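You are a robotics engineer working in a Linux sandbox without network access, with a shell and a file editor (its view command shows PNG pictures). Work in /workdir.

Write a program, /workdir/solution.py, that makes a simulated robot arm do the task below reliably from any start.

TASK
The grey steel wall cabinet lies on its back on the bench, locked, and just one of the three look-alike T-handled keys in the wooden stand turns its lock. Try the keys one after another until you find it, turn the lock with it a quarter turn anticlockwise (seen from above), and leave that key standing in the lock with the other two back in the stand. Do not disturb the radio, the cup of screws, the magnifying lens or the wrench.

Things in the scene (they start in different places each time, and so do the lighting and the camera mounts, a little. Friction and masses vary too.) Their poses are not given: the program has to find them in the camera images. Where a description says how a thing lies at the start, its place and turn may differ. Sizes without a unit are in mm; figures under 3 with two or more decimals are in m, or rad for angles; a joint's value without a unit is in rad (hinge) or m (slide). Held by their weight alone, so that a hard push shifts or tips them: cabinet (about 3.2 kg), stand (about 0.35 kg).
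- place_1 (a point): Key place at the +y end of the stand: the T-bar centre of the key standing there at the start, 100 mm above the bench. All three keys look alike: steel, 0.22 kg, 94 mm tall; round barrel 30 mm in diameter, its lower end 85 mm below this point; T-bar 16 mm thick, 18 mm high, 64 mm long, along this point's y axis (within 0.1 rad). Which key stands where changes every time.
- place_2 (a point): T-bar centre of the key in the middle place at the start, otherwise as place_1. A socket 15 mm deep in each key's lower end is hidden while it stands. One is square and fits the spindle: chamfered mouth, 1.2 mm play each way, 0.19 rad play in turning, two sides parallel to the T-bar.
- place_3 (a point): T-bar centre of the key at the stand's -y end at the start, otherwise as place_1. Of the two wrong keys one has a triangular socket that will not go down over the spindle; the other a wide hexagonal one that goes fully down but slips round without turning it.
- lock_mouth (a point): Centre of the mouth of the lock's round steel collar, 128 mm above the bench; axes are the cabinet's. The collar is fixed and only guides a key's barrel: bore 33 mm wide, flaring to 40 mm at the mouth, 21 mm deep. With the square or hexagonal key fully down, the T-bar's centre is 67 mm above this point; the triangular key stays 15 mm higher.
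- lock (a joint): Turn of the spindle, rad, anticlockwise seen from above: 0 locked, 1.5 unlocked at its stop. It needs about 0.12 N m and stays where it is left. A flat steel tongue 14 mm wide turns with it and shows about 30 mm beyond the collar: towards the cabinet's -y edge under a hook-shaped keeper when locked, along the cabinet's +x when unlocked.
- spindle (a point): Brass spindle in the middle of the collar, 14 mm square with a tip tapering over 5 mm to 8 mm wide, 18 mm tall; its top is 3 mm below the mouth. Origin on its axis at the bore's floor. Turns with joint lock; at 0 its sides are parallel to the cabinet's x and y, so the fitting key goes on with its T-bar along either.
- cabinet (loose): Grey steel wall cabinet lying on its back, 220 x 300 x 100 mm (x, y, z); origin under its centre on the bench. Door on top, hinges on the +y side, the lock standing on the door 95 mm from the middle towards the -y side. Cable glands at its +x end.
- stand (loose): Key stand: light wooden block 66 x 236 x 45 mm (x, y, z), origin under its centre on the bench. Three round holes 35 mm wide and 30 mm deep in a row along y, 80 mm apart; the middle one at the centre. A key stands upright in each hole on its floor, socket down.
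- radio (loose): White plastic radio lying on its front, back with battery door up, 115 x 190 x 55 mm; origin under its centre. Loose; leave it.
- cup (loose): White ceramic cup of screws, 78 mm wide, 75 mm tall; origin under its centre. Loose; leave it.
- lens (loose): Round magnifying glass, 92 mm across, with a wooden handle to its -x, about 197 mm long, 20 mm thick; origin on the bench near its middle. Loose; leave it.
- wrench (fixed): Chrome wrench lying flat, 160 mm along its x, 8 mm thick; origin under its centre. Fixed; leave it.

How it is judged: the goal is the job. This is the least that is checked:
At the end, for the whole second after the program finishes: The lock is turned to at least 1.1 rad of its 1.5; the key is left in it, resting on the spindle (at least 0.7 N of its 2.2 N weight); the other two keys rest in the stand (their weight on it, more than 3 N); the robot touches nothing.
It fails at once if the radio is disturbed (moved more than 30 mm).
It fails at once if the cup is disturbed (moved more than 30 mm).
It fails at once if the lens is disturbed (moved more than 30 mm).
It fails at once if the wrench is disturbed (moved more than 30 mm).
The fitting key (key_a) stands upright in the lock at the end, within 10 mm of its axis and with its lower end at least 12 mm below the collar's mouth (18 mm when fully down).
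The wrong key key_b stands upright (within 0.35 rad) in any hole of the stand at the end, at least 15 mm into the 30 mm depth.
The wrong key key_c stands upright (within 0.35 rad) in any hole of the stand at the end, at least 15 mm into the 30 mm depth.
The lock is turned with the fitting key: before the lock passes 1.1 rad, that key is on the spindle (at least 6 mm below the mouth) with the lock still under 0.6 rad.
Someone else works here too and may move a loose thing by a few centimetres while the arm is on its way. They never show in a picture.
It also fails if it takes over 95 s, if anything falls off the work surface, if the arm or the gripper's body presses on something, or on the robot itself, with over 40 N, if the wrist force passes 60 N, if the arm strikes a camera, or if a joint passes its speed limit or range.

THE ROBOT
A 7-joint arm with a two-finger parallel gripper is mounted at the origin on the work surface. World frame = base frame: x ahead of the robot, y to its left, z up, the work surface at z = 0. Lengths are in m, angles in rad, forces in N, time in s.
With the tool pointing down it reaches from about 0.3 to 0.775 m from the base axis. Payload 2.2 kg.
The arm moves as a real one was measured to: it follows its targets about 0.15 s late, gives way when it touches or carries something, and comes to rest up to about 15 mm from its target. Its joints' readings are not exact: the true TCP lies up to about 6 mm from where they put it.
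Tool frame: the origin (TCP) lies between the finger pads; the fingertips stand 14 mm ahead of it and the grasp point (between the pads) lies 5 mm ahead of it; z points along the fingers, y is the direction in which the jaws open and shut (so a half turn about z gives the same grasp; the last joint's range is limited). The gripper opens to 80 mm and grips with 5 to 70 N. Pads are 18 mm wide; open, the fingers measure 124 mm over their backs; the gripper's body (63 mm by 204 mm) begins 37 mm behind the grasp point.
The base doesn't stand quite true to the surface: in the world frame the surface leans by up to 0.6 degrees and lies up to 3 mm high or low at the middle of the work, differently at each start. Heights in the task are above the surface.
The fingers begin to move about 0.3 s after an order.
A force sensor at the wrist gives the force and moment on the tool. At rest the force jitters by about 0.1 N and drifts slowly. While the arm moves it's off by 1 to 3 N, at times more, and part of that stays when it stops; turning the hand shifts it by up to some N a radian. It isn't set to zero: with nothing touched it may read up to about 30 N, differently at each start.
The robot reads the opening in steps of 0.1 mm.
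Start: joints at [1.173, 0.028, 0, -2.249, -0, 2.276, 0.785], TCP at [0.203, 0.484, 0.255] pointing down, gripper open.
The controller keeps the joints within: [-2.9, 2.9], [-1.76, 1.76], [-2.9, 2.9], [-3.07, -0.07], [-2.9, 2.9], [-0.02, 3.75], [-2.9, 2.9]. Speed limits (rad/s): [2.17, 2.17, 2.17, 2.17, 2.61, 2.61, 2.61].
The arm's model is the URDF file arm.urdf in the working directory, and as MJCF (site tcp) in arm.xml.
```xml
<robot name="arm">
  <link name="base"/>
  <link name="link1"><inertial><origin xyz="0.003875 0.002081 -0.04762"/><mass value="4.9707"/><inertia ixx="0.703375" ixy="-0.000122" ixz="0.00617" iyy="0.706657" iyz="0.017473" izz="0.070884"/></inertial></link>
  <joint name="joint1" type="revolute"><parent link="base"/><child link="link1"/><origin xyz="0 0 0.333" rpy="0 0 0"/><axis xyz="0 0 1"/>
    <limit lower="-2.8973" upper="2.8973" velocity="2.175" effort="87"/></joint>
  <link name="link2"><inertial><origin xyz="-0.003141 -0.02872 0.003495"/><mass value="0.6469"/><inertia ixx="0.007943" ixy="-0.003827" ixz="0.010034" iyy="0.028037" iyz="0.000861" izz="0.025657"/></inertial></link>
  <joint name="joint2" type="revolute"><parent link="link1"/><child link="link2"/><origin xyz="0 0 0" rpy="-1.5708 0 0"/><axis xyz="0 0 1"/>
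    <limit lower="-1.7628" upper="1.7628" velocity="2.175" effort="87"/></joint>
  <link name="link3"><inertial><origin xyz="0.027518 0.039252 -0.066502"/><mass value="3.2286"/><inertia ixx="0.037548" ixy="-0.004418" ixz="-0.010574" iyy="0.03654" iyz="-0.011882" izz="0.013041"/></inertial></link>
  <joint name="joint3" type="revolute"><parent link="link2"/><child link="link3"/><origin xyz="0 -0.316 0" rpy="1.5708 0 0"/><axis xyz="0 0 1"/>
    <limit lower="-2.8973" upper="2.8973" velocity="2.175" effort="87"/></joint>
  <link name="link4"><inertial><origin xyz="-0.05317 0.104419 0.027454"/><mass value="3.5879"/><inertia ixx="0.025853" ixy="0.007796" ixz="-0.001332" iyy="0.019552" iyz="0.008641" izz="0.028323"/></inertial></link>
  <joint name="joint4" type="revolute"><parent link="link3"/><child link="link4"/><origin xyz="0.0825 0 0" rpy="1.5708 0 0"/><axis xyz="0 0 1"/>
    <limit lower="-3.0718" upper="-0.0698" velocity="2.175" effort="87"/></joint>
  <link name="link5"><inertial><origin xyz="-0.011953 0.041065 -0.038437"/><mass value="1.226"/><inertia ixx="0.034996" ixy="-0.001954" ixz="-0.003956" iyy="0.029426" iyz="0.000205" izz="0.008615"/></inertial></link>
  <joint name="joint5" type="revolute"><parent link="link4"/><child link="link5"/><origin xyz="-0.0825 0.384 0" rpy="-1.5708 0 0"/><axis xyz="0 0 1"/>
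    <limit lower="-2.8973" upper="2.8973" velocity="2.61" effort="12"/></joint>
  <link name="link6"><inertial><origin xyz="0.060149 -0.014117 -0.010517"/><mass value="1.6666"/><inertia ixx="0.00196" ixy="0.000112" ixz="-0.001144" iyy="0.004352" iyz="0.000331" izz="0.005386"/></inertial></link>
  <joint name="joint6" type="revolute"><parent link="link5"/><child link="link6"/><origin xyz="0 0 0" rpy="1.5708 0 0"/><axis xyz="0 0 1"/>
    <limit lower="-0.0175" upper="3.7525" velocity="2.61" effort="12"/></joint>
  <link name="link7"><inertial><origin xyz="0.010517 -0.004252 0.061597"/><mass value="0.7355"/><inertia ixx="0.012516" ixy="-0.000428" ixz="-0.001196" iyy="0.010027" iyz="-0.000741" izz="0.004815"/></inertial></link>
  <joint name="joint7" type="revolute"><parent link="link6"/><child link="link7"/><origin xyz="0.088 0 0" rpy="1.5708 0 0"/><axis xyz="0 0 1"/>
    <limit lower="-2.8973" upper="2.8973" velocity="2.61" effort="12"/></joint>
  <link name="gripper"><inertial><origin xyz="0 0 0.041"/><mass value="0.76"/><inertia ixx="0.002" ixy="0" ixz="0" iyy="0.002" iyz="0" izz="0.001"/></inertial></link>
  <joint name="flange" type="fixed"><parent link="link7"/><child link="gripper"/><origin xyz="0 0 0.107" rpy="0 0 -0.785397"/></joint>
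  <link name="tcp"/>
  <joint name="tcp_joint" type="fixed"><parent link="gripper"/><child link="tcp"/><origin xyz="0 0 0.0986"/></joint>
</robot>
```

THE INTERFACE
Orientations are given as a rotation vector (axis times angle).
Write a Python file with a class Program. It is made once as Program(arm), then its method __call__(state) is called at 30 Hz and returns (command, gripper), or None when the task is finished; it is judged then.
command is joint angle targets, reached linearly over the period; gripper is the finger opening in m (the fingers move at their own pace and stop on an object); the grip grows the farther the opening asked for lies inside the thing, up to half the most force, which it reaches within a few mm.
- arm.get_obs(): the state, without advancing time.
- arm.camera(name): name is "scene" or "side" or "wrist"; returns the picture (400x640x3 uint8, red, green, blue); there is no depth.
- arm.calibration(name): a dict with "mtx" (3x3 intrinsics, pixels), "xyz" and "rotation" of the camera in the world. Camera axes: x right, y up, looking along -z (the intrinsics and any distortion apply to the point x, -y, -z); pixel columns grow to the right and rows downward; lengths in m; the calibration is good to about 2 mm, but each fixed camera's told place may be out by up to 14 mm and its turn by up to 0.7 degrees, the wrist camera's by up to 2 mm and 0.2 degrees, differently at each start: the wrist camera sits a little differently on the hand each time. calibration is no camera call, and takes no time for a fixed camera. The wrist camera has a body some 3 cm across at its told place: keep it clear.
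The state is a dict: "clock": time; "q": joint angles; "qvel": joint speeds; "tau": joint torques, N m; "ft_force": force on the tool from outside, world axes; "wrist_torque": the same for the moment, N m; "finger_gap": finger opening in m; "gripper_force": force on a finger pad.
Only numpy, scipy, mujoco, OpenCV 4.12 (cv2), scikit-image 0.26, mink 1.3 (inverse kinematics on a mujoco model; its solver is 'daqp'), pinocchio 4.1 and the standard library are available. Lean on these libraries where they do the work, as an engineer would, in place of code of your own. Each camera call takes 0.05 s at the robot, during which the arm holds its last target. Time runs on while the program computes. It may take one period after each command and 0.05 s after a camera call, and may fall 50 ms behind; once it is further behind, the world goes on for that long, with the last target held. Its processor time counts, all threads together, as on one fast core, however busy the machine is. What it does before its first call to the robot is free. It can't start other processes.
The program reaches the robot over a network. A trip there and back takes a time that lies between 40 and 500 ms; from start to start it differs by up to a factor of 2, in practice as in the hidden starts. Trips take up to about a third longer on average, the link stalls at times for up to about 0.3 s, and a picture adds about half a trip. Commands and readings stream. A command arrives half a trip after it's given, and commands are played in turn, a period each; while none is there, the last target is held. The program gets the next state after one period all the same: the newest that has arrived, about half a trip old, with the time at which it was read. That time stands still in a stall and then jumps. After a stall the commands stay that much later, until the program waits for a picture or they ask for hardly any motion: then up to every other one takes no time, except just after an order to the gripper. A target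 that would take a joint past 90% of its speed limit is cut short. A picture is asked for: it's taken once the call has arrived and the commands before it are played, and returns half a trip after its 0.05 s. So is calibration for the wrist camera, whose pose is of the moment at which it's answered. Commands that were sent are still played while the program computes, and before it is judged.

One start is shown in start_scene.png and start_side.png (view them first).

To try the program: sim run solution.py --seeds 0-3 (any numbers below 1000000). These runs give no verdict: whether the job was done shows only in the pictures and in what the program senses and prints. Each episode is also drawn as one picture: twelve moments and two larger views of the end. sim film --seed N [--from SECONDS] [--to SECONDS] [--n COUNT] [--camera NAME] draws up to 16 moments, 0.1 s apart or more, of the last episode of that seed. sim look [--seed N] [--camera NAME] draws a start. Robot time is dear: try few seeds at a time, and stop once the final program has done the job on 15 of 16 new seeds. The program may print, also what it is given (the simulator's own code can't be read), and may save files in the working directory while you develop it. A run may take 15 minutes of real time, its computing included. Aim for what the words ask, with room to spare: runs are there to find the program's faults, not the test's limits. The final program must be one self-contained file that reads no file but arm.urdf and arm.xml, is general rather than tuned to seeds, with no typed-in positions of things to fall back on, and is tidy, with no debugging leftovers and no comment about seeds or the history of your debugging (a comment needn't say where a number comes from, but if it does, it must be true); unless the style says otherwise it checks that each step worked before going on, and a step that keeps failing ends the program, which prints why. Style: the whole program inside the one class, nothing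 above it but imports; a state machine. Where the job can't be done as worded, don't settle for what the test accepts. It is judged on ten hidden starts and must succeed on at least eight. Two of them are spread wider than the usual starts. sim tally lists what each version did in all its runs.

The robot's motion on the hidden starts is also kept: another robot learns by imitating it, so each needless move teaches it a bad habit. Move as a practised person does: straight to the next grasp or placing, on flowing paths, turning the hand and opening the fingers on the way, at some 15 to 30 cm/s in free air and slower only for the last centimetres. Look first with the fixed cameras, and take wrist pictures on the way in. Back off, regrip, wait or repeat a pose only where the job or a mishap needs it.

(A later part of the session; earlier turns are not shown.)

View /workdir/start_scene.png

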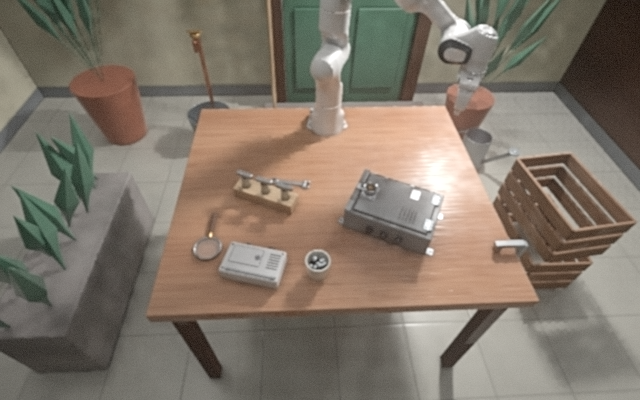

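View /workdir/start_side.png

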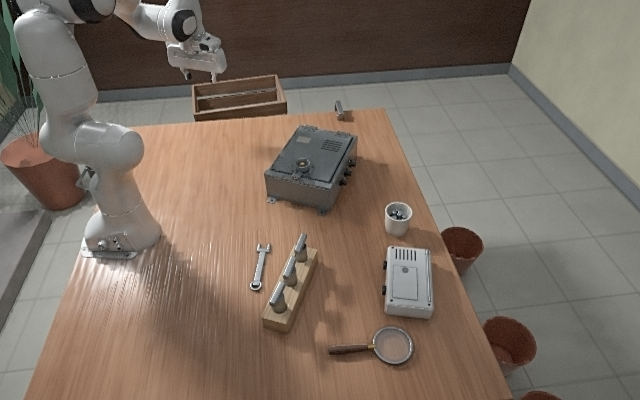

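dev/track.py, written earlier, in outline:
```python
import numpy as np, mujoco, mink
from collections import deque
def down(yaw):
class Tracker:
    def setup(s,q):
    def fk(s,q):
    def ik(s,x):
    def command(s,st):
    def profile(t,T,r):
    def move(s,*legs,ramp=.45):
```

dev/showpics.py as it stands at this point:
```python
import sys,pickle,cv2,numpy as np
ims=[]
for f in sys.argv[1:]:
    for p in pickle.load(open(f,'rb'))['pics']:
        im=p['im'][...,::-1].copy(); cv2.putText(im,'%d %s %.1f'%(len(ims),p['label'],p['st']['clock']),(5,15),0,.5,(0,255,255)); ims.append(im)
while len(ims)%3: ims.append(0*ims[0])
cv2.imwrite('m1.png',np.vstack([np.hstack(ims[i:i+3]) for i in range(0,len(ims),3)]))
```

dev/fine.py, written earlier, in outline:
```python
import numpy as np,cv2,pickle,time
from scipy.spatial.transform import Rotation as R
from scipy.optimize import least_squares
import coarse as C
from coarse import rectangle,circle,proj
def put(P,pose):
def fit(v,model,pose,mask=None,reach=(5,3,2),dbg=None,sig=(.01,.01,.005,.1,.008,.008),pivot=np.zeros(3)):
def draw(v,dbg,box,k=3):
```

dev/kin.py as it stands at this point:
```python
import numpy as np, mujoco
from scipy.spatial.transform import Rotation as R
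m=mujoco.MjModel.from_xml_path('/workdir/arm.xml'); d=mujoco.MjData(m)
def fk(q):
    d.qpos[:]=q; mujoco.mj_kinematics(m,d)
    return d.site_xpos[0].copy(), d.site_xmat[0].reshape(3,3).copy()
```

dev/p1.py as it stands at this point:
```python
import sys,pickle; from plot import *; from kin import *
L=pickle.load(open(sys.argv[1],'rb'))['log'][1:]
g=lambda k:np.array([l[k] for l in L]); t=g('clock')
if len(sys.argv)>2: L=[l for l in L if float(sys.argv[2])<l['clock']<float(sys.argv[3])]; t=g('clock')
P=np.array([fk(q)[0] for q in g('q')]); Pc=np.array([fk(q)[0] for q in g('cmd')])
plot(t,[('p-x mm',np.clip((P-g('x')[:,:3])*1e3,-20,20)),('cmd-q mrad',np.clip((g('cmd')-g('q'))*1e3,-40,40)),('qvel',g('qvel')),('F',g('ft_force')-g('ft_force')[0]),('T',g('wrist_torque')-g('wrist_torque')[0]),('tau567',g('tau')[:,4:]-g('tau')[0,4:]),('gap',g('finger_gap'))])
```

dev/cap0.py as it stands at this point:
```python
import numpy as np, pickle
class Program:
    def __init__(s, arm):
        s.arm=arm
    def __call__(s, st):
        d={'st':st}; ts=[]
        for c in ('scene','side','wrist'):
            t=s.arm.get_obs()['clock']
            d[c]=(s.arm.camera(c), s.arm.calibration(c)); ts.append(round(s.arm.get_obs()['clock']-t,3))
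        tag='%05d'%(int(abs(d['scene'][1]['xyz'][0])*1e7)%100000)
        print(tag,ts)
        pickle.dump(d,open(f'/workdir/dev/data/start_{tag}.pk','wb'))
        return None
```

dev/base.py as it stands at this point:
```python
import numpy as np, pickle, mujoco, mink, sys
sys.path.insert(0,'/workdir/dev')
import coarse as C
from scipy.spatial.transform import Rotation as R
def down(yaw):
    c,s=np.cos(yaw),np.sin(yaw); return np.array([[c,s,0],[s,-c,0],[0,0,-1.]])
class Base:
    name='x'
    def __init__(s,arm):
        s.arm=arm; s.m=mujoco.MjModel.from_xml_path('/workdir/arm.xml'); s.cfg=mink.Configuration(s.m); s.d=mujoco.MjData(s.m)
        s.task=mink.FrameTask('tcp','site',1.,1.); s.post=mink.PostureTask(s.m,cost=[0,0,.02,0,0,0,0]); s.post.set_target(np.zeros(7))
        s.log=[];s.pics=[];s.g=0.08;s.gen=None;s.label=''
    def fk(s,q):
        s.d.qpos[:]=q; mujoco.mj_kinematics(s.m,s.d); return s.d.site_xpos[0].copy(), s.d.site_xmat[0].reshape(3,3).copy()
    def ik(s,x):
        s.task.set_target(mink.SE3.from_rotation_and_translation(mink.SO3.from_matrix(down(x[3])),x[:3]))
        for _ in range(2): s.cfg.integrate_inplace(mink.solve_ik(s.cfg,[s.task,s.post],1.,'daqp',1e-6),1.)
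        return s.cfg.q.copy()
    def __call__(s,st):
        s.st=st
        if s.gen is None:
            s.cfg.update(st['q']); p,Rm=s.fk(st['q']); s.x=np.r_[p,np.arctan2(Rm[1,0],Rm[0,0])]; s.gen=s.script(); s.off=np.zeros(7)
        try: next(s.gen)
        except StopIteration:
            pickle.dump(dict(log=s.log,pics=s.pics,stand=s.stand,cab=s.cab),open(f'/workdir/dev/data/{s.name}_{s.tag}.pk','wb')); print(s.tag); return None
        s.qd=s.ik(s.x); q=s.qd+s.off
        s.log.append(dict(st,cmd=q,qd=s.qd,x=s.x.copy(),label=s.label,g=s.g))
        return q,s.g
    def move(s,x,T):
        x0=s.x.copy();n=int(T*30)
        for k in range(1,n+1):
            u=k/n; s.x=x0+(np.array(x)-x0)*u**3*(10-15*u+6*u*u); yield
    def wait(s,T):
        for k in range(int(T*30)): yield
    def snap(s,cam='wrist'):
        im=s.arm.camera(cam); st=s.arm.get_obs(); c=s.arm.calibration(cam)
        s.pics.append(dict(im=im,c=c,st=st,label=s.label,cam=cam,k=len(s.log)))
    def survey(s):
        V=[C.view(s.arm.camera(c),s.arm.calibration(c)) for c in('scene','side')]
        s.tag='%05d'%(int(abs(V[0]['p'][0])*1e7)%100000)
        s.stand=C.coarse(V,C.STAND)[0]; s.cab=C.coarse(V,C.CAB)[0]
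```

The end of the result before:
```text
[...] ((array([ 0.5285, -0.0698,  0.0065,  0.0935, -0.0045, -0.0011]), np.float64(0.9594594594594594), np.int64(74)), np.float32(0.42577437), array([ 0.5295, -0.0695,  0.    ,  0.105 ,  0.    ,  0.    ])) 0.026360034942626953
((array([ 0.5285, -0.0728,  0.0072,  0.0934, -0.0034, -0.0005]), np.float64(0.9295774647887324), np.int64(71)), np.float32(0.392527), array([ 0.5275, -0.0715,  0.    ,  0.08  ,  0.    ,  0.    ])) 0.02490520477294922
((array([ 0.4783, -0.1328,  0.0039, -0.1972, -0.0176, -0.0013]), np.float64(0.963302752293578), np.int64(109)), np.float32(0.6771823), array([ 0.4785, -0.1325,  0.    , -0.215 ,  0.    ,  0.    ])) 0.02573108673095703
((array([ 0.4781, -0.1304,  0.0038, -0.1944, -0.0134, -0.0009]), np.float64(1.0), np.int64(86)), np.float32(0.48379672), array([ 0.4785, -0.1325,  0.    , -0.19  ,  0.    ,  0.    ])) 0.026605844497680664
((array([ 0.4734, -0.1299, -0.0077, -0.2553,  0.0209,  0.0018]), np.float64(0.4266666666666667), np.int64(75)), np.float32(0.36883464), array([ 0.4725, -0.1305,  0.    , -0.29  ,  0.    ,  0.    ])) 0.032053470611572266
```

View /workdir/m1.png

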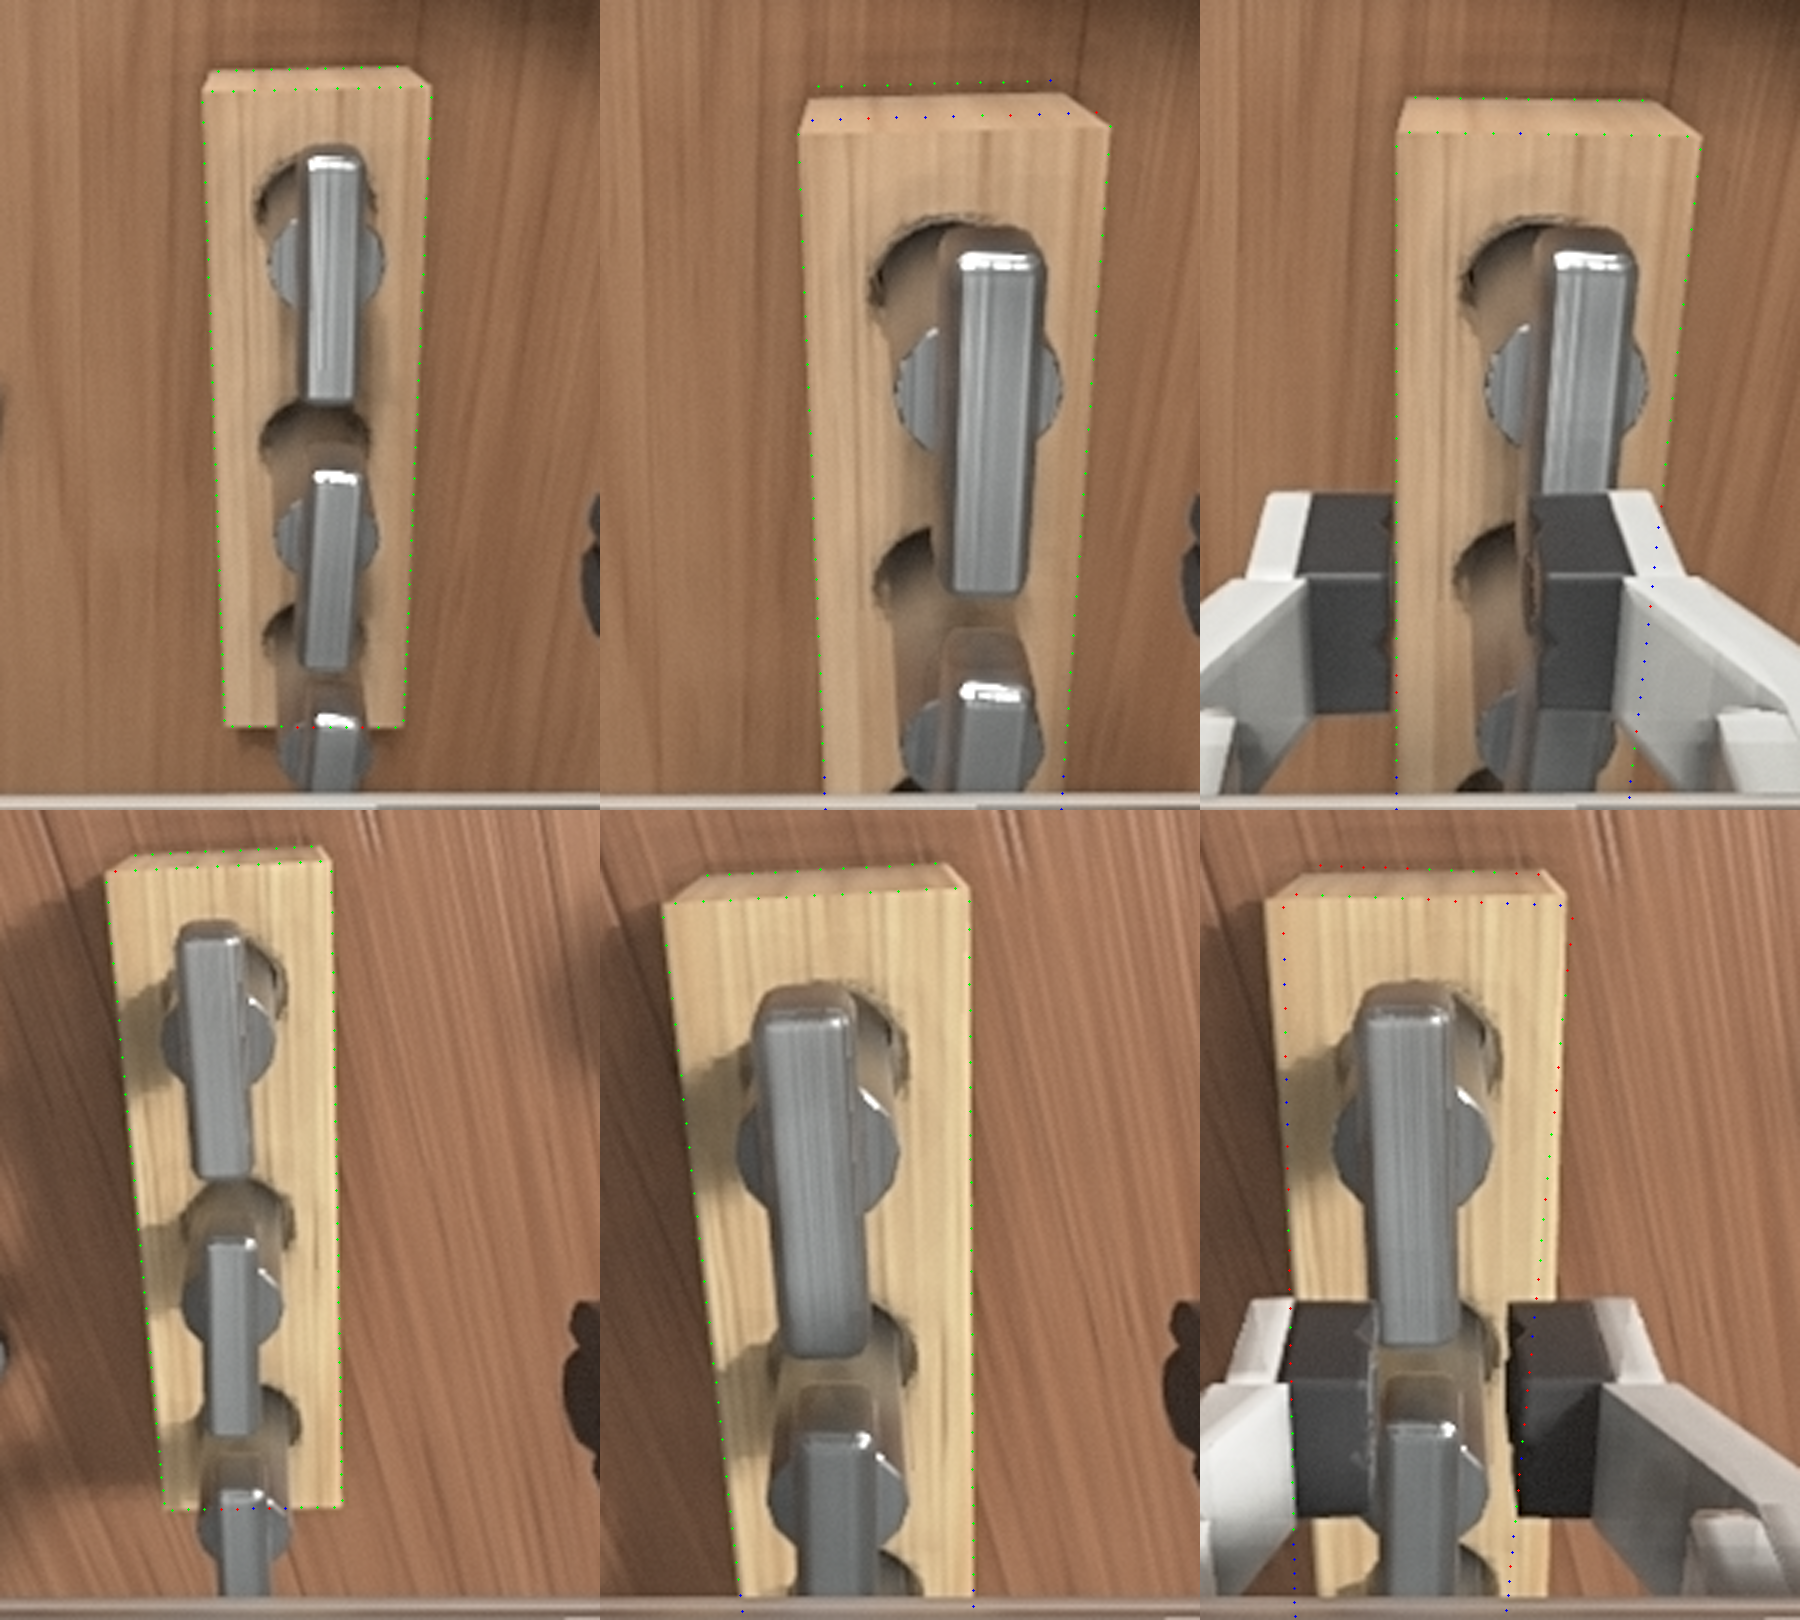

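```bash
cd /workdir; cat > dev/ex2.py <<'E'
import sys; sys.path.insert(0,'/workdir/dev')
from base import *
import track, fine
class Program(track.Tracker):
    name='ex2'; snap=Base.snap; survey=Base.survey
    def __init__(s,arm): s.arm=arm;s.log=[];s.pics=[];s.g=0.08;s.gen=None;s.label=''
    def __call__(s,st):
        s.st=st
        if s.gen is None: s.setup(st['q']); s.gen=s.script()
        try: next(s.gen)
        except StopIteration:
            pickle.dump(dict(log=s.log,pics=s.pics,stand=s.stand,cab=s.cab),open(f'/workdir/dev/data/{s.name}_{s.tag}.pk','wb')); print(s.tag); return None
        q=s.command(st); s.log.append(dict(st,cmd=q,qd=s.hist[-1],qo=s.hist[0],x=s.x.copy(),label=s.label,g=s.g)); return q,s.g
    def look(s,*legs):
        s.free=False; yield from s.move(*legs); yield from s.wait(.45); s.snap()
    def script(s):
        s.survey()
        at=lambda pose,x,y,z,a=0:np.r_[C.place(np.array([[x,y,0]]),pose)[0,:2],z,pose[2]+np.pi/2+a]
        s.label='lock'
        for a in((0,-.04,.26,0),(-.07,-.095,.24,0),(.06,-.095,.24,-.6),(0,-.095,.24,-1.57),(0,-.16,.22,0),(0,-.095,.19,0)): yield from s.look((at(s.cab,*a),.25))
        s.label='stand'
        for a in((0,.08,.30,0),(.07,0,.24,0),(0,0,.22,-1.3),(0,-.08,.22,0),(0,0,.22,0),(0,.08,.16,0),(0,.08,.22,0)): yield from s.look((at(s.stand,*a),.25))
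        p=s.pics[-1]; (pose,q,n),_,_=fine.standfit(C.view(p['im'],p['c']),s.stand); print(pose,q,n)
        if q<.8: return
        g=np.r_[fine.put(np.array([0,.08,.105]),pose),pose[3]+np.pi/2]; up=lambda h:g+[0,0,h,0]
        s.g=.045; s.free=True; s.label='down'
        yield from s.move((up(.03),.18),(g,.06)); yield from s.wait(.2); s.snap(); s.g=0; s.free=False; yield from s.wait(1.); s.snap()
        s.load=2.2; s.label='carry'
        yield from s.look((up(.14),.25),(at(s.cab,0,-.095,.245),.28))
        yield from s.look((at(s.cab,0,-.095,.245,-1.57),.28))
        yield from s.look((up(.115),.28))
        s.free=True; s.label='back'; yield from s.move((up(.05),.18)); yield from s.wait(.3); s.snap()
        yield from s.move((up(-.002),.05)); s.free=False; yield from s.wait(.4); s.g=.045; s.load=0; yield from s.wait(.8)
        yield from s.look((up(.1),.2))
E
sim run dev/ex2.py --seeds 3,7 ; python dev/showpics.py dev/data/ex2_28506.pk
```

View /workdir/m1.png

```text
seed 3: ran (44.33 s, 0.21 s of it while the program computed)
  peaks (forces smoothed over 0.04 s; joint_speed as a share of its limit): {'wrist_N': 4.67, 'joint_speed': 0.65}; upsets: ['cabinet was moved 25 mm at 2.0 s']
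  printed:
    [ 0.6191167  -0.22184488  0.00410841  0.02399009 -0.01196112 -0.01221662] 1.0 107
    28506
seed 7: ran (43.26 s, 0.12 s of it while the program computed)
  peaks (forces smoothed over 0.04 s; joint_speed as a share of its limit): {'wrist_N': 5.05, 'joint_speed': 0.63}
  printed:
    [ 0.60368281 -0.17695293  0.0060998   0.48572581 -0.01022951 -0.00583023] 0.9719626168224299 107
    18983
seed 3 drawn, picture: /workdir/pics/film_18_3.png
seed 7 drawn, picture: /workdir/pics/film_18_7.png
2 run
```

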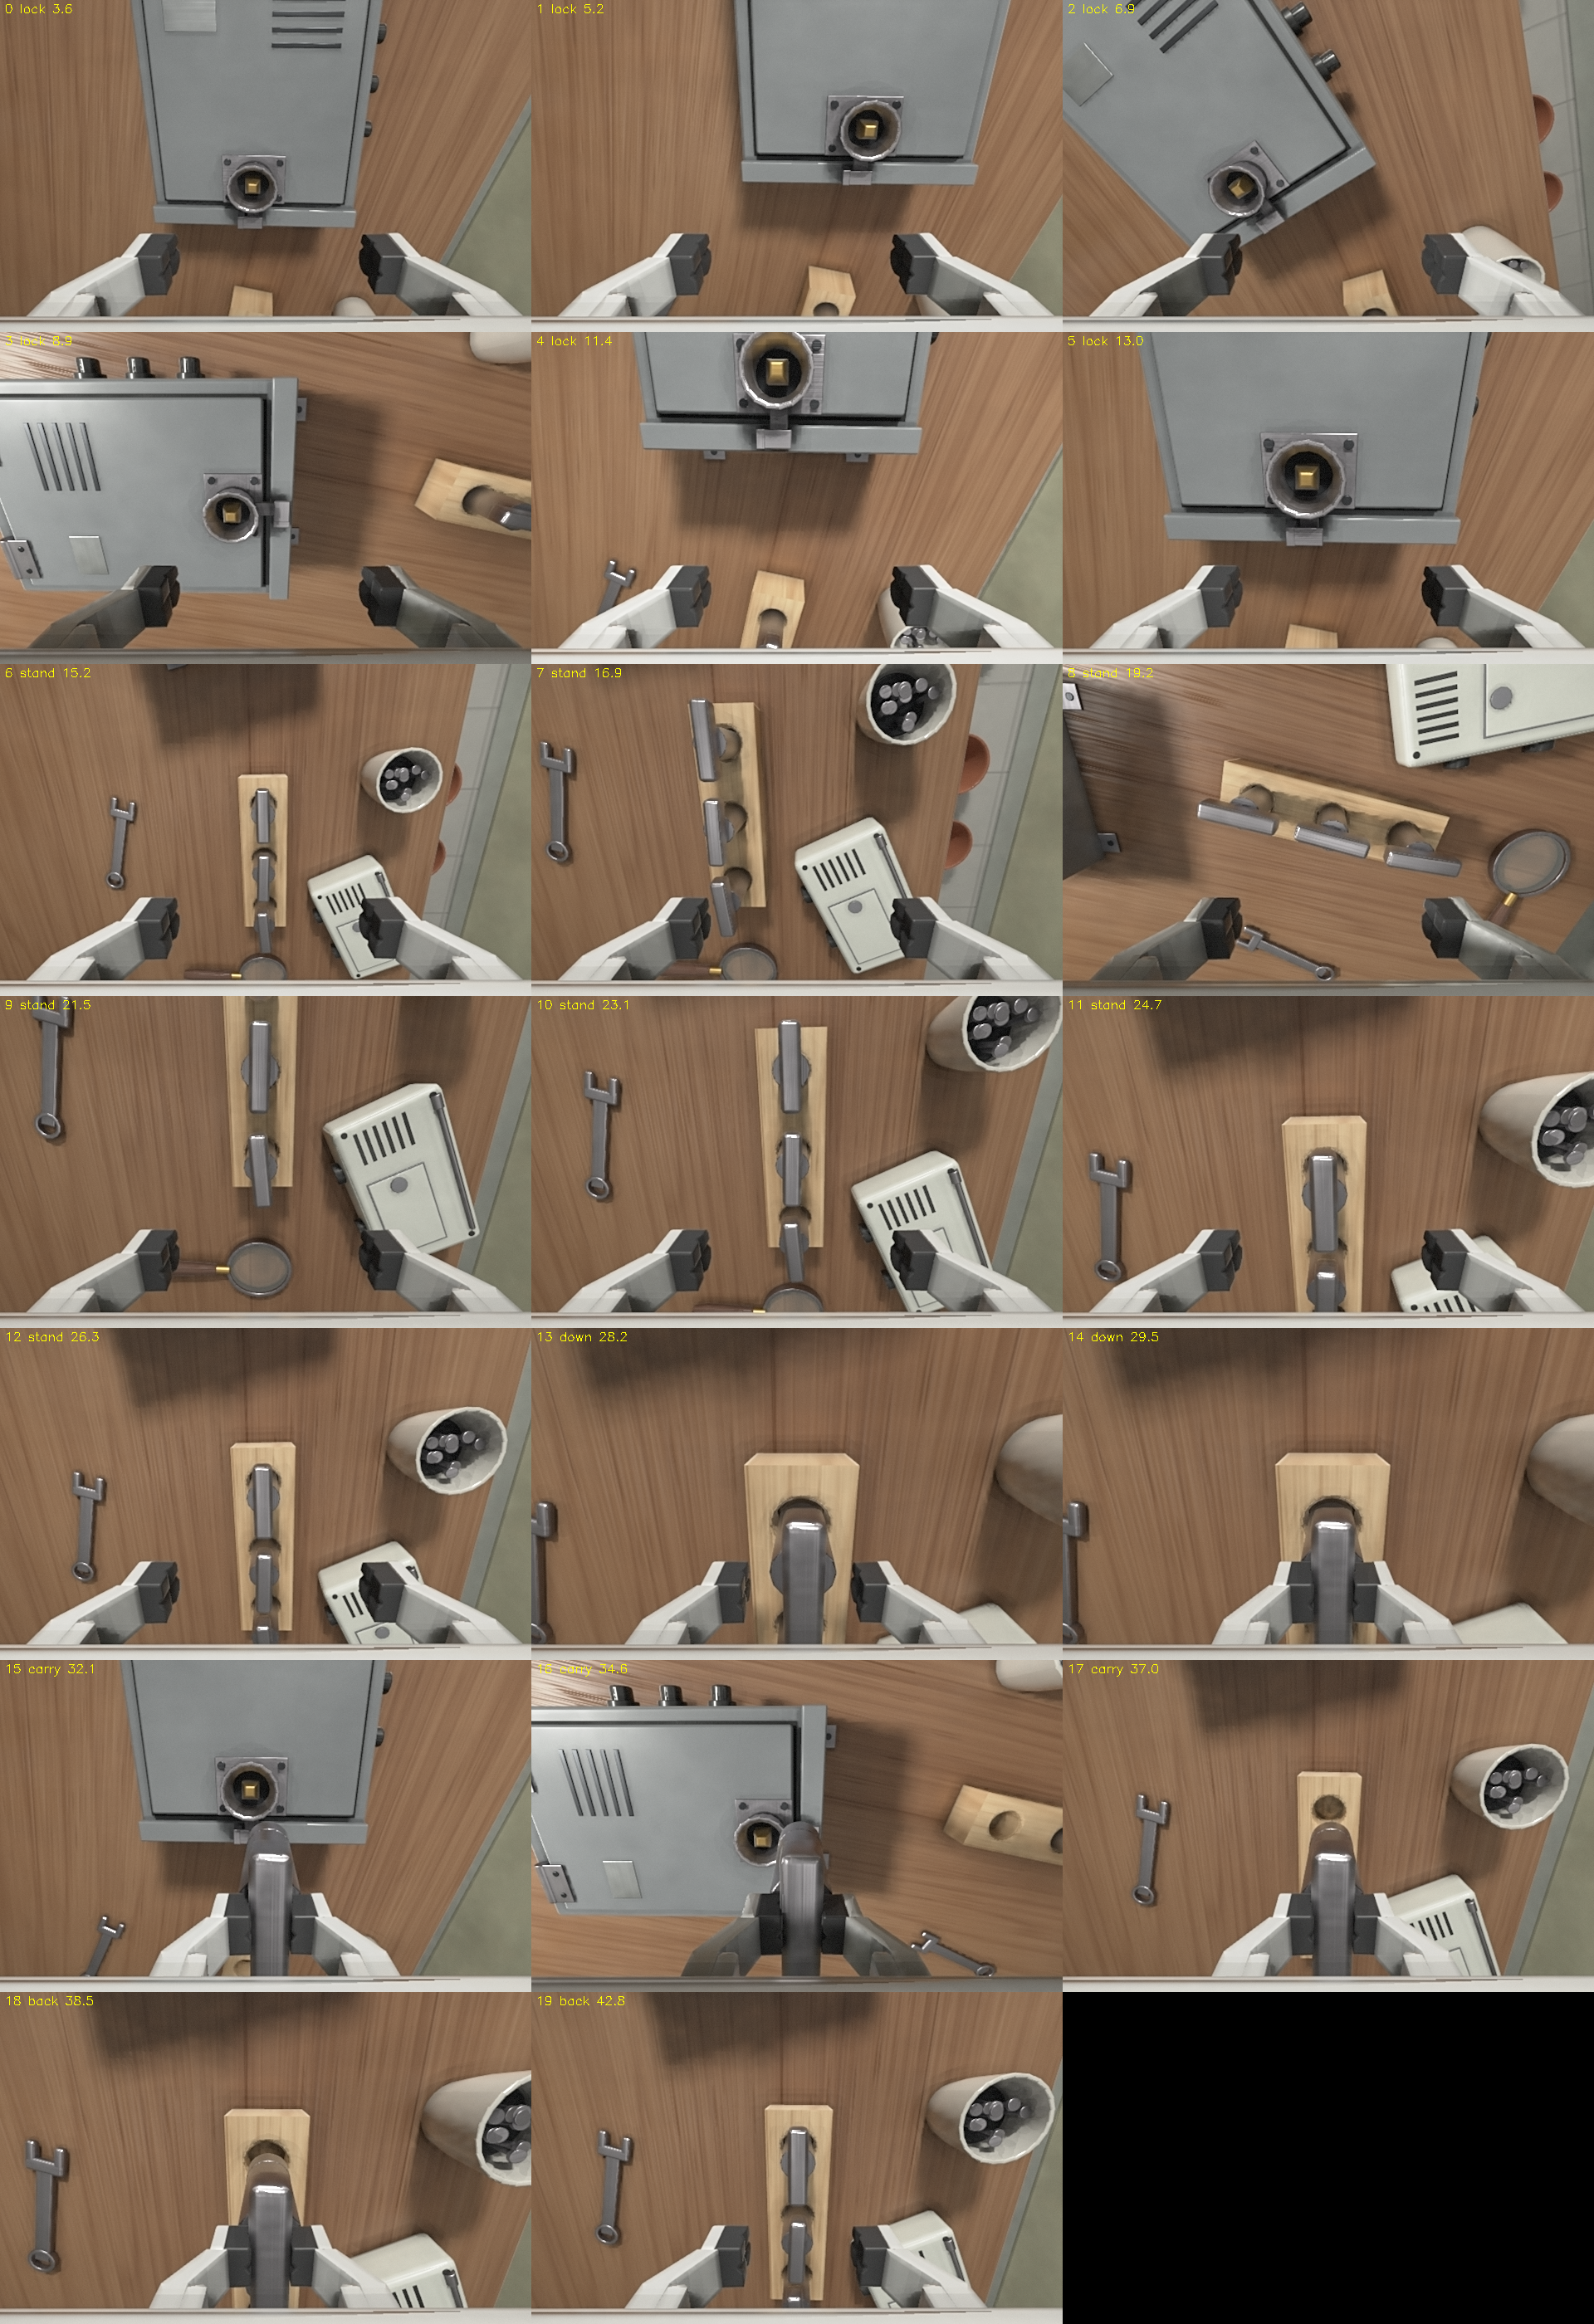

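```bash
cd /workdir; cat > dev/ba1.py <<'E'
from fine import *
from kin import fk
np.set_printoptions(precision=4,suppress=True,linewidth=160)
def handmask(gap):
    m=np.zeros((400,640),np.uint8);h=gap/2*2650
    for s in(-1,1): cv2.fillPoly(m,[np.array([[324+s*(h-10),276],[324+s*(h+62),276],[324+s*(h+200),385],[324+s*(h-10),385]],np.int32)],1)
    if gap<.02: m[188:,288:360]=1
    return m
if __name__=='__main__':
  obs=[]
  for si,f in enumerate(('28506','18983')):
    D=pickle.load(open(f'dev/data/ex2_{f}.pk','rb'));P=D['pics']
    pose=standfit(C.view(P[12]['im'],P[12]['c']),D['stand'])[0][0]
    for i in (6,7,8,9,10,11,12,13,17,18,19):
        p=P[i];v=C.view(p['im'],p['c']);dbg={}
        r=fit(v,S1 if i not in(7,8,9,10) else rectangle(.066,.236,.045,.006),pose,handmask(p['st']['finger_gap']),reach=(6,4,3,2),dbg=dbg)
        M=S1 if i not in(7,8,9,10) else rectangle(.066,.236,.045,.006)
        print(i,r[0],put(np.array([0,.08,.045]),r[0]),'%.2f'%r[1],r[2],np.abs(p['st']['qvel']).max().round(3))
        k=dbg['ok']&(np.abs(dbg['r'])<1.2);obs.append((si,v,M[k],dbg['hit'][k],pose))
  pickle.dump(obs,open('dev/data/obs1.pk','wb'))
E
python dev/ba1.py; python dev/p1.py dev/data/ex2_28506.pk 26 44
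```

View /workdir/m1.png

```text
6 [ 0.619  -0.2225  0.0047  0.0206 -0.0499 -0.0152] [ 0.6167 -0.1404  0.0456] 0.83 106 0.001
7 [ 0.6207 -0.2253  0.0017  0.0204 -0.0112 -0.0872] [ 0.6152 -0.1448  0.0455] 0.79 92 0.002
8 [ 0.6199 -0.2227  0.0013  0.0303 -0.0588 -0.0361] [ 0.616  -0.1402  0.0414] 0.83 96 0.001
9 [ 0.6146 -0.2254 -0.0015  0.0312  0.0515 -0.0158] [ 0.6114 -0.1479  0.0475] 0.82 68 0.001
10 [ 0.6167 -0.2229  0.0024  0.0232 -0.0151 -0.0148] [ 0.6141 -0.1422  0.0462] 1.00 92 0.001
11 [ 0.6192 -0.2201  0.0035  0.0255 -0.012  -0.0118] [ 0.6166 -0.1396  0.0476] 1.00 82 0.001
12 [ 0.6192 -0.2218  0.0041  0.024  -0.0117 -0.014 ] [ 0.6166 -0.1413  0.0482] 1.00 107 0.001
13 [ 0.6193 -0.2188  0.0034  0.0273 -0.0128 -0.0125] [ 0.6166 -0.1382  0.0473] 1.00 41 0.003
17 [ 0.6196 -0.2216  0.0123  0.031  -0.1111 -0.0122] [ 0.6166 -0.1371  0.0481] 0.96 51 0.002
18 [ 0.6192 -0.2201  0.0035  0.0253 -0.0123 -0.013 ] [ 0.6166 -0.1396  0.0475] 1.00 50 0.001
19 [ 0.6191 -0.2216  0.0041  0.0241 -0.013  -0.0152] [ 0.6165 -0.141   0.048 ] 0.98 108 0.001
6 [ 0.6041 -0.1801  0.0065  0.4825 -0.0123 -0.0077] [ 0.5666 -0.1086  0.0503] 1.00 103 0.001
7 [ 0.6093 -0.1788  0.0022  0.4866 -0.0108 -0.0725] [ 0.5688 -0.1077  0.0436] 0.74 94 0.001
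8 [ 0.6066 -0.1759  0.005   0.4846 -0.0113 -0.0023] [ 0.5692 -0.1046  0.0491] 0.74 89 0.001
9 [ 0.6099 -0.1911 -0.0237  0.4859  0.0065 -0.0093] [ 0.5721 -0.1207  0.0214] 0.92 78 0.002
10 [ 0.6013 -0.1791  0.0047  0.4846 -0.0148 -0.006 ] [ 0.5638 -0.1076  0.0484] 0.98 94 0.001
11 [ 0.6034 -0.1749  0.0058  0.4873 -0.0103 -0.0062] [ 0.5657 -0.1038  0.0499] 1.00 77 0.001
12 [ 0.6038 -0.1769  0.0061  0.4857 -0.0101 -0.0081] [ 0.5661 -0.1058  0.0501] 0.98 107 0.001
13 [ 0.6029 -0.1743  0.0056  0.4862 -0.01   -0.0047] [ 0.5653 -0.1032  0.0497] 1.00 41 0.006
17 [ 0.6022 -0.1782  0.0149  0.4926 -0.126  -0.0063] [ 0.5641 -0.1027  0.0505] 0.94 50 0.002
18 [ 0.6028 -0.1758  0.0053  0.4857 -0.0098 -0.0056] [ 0.5652 -0.1046  0.0494] 1.00 52 0.005
19 [ 0.6035 -0.1773  0.0059  0.4855 -0.0109 -0.0117] [ 0.5657 -0.1061  0.0497] 0.96 110 0.001
```

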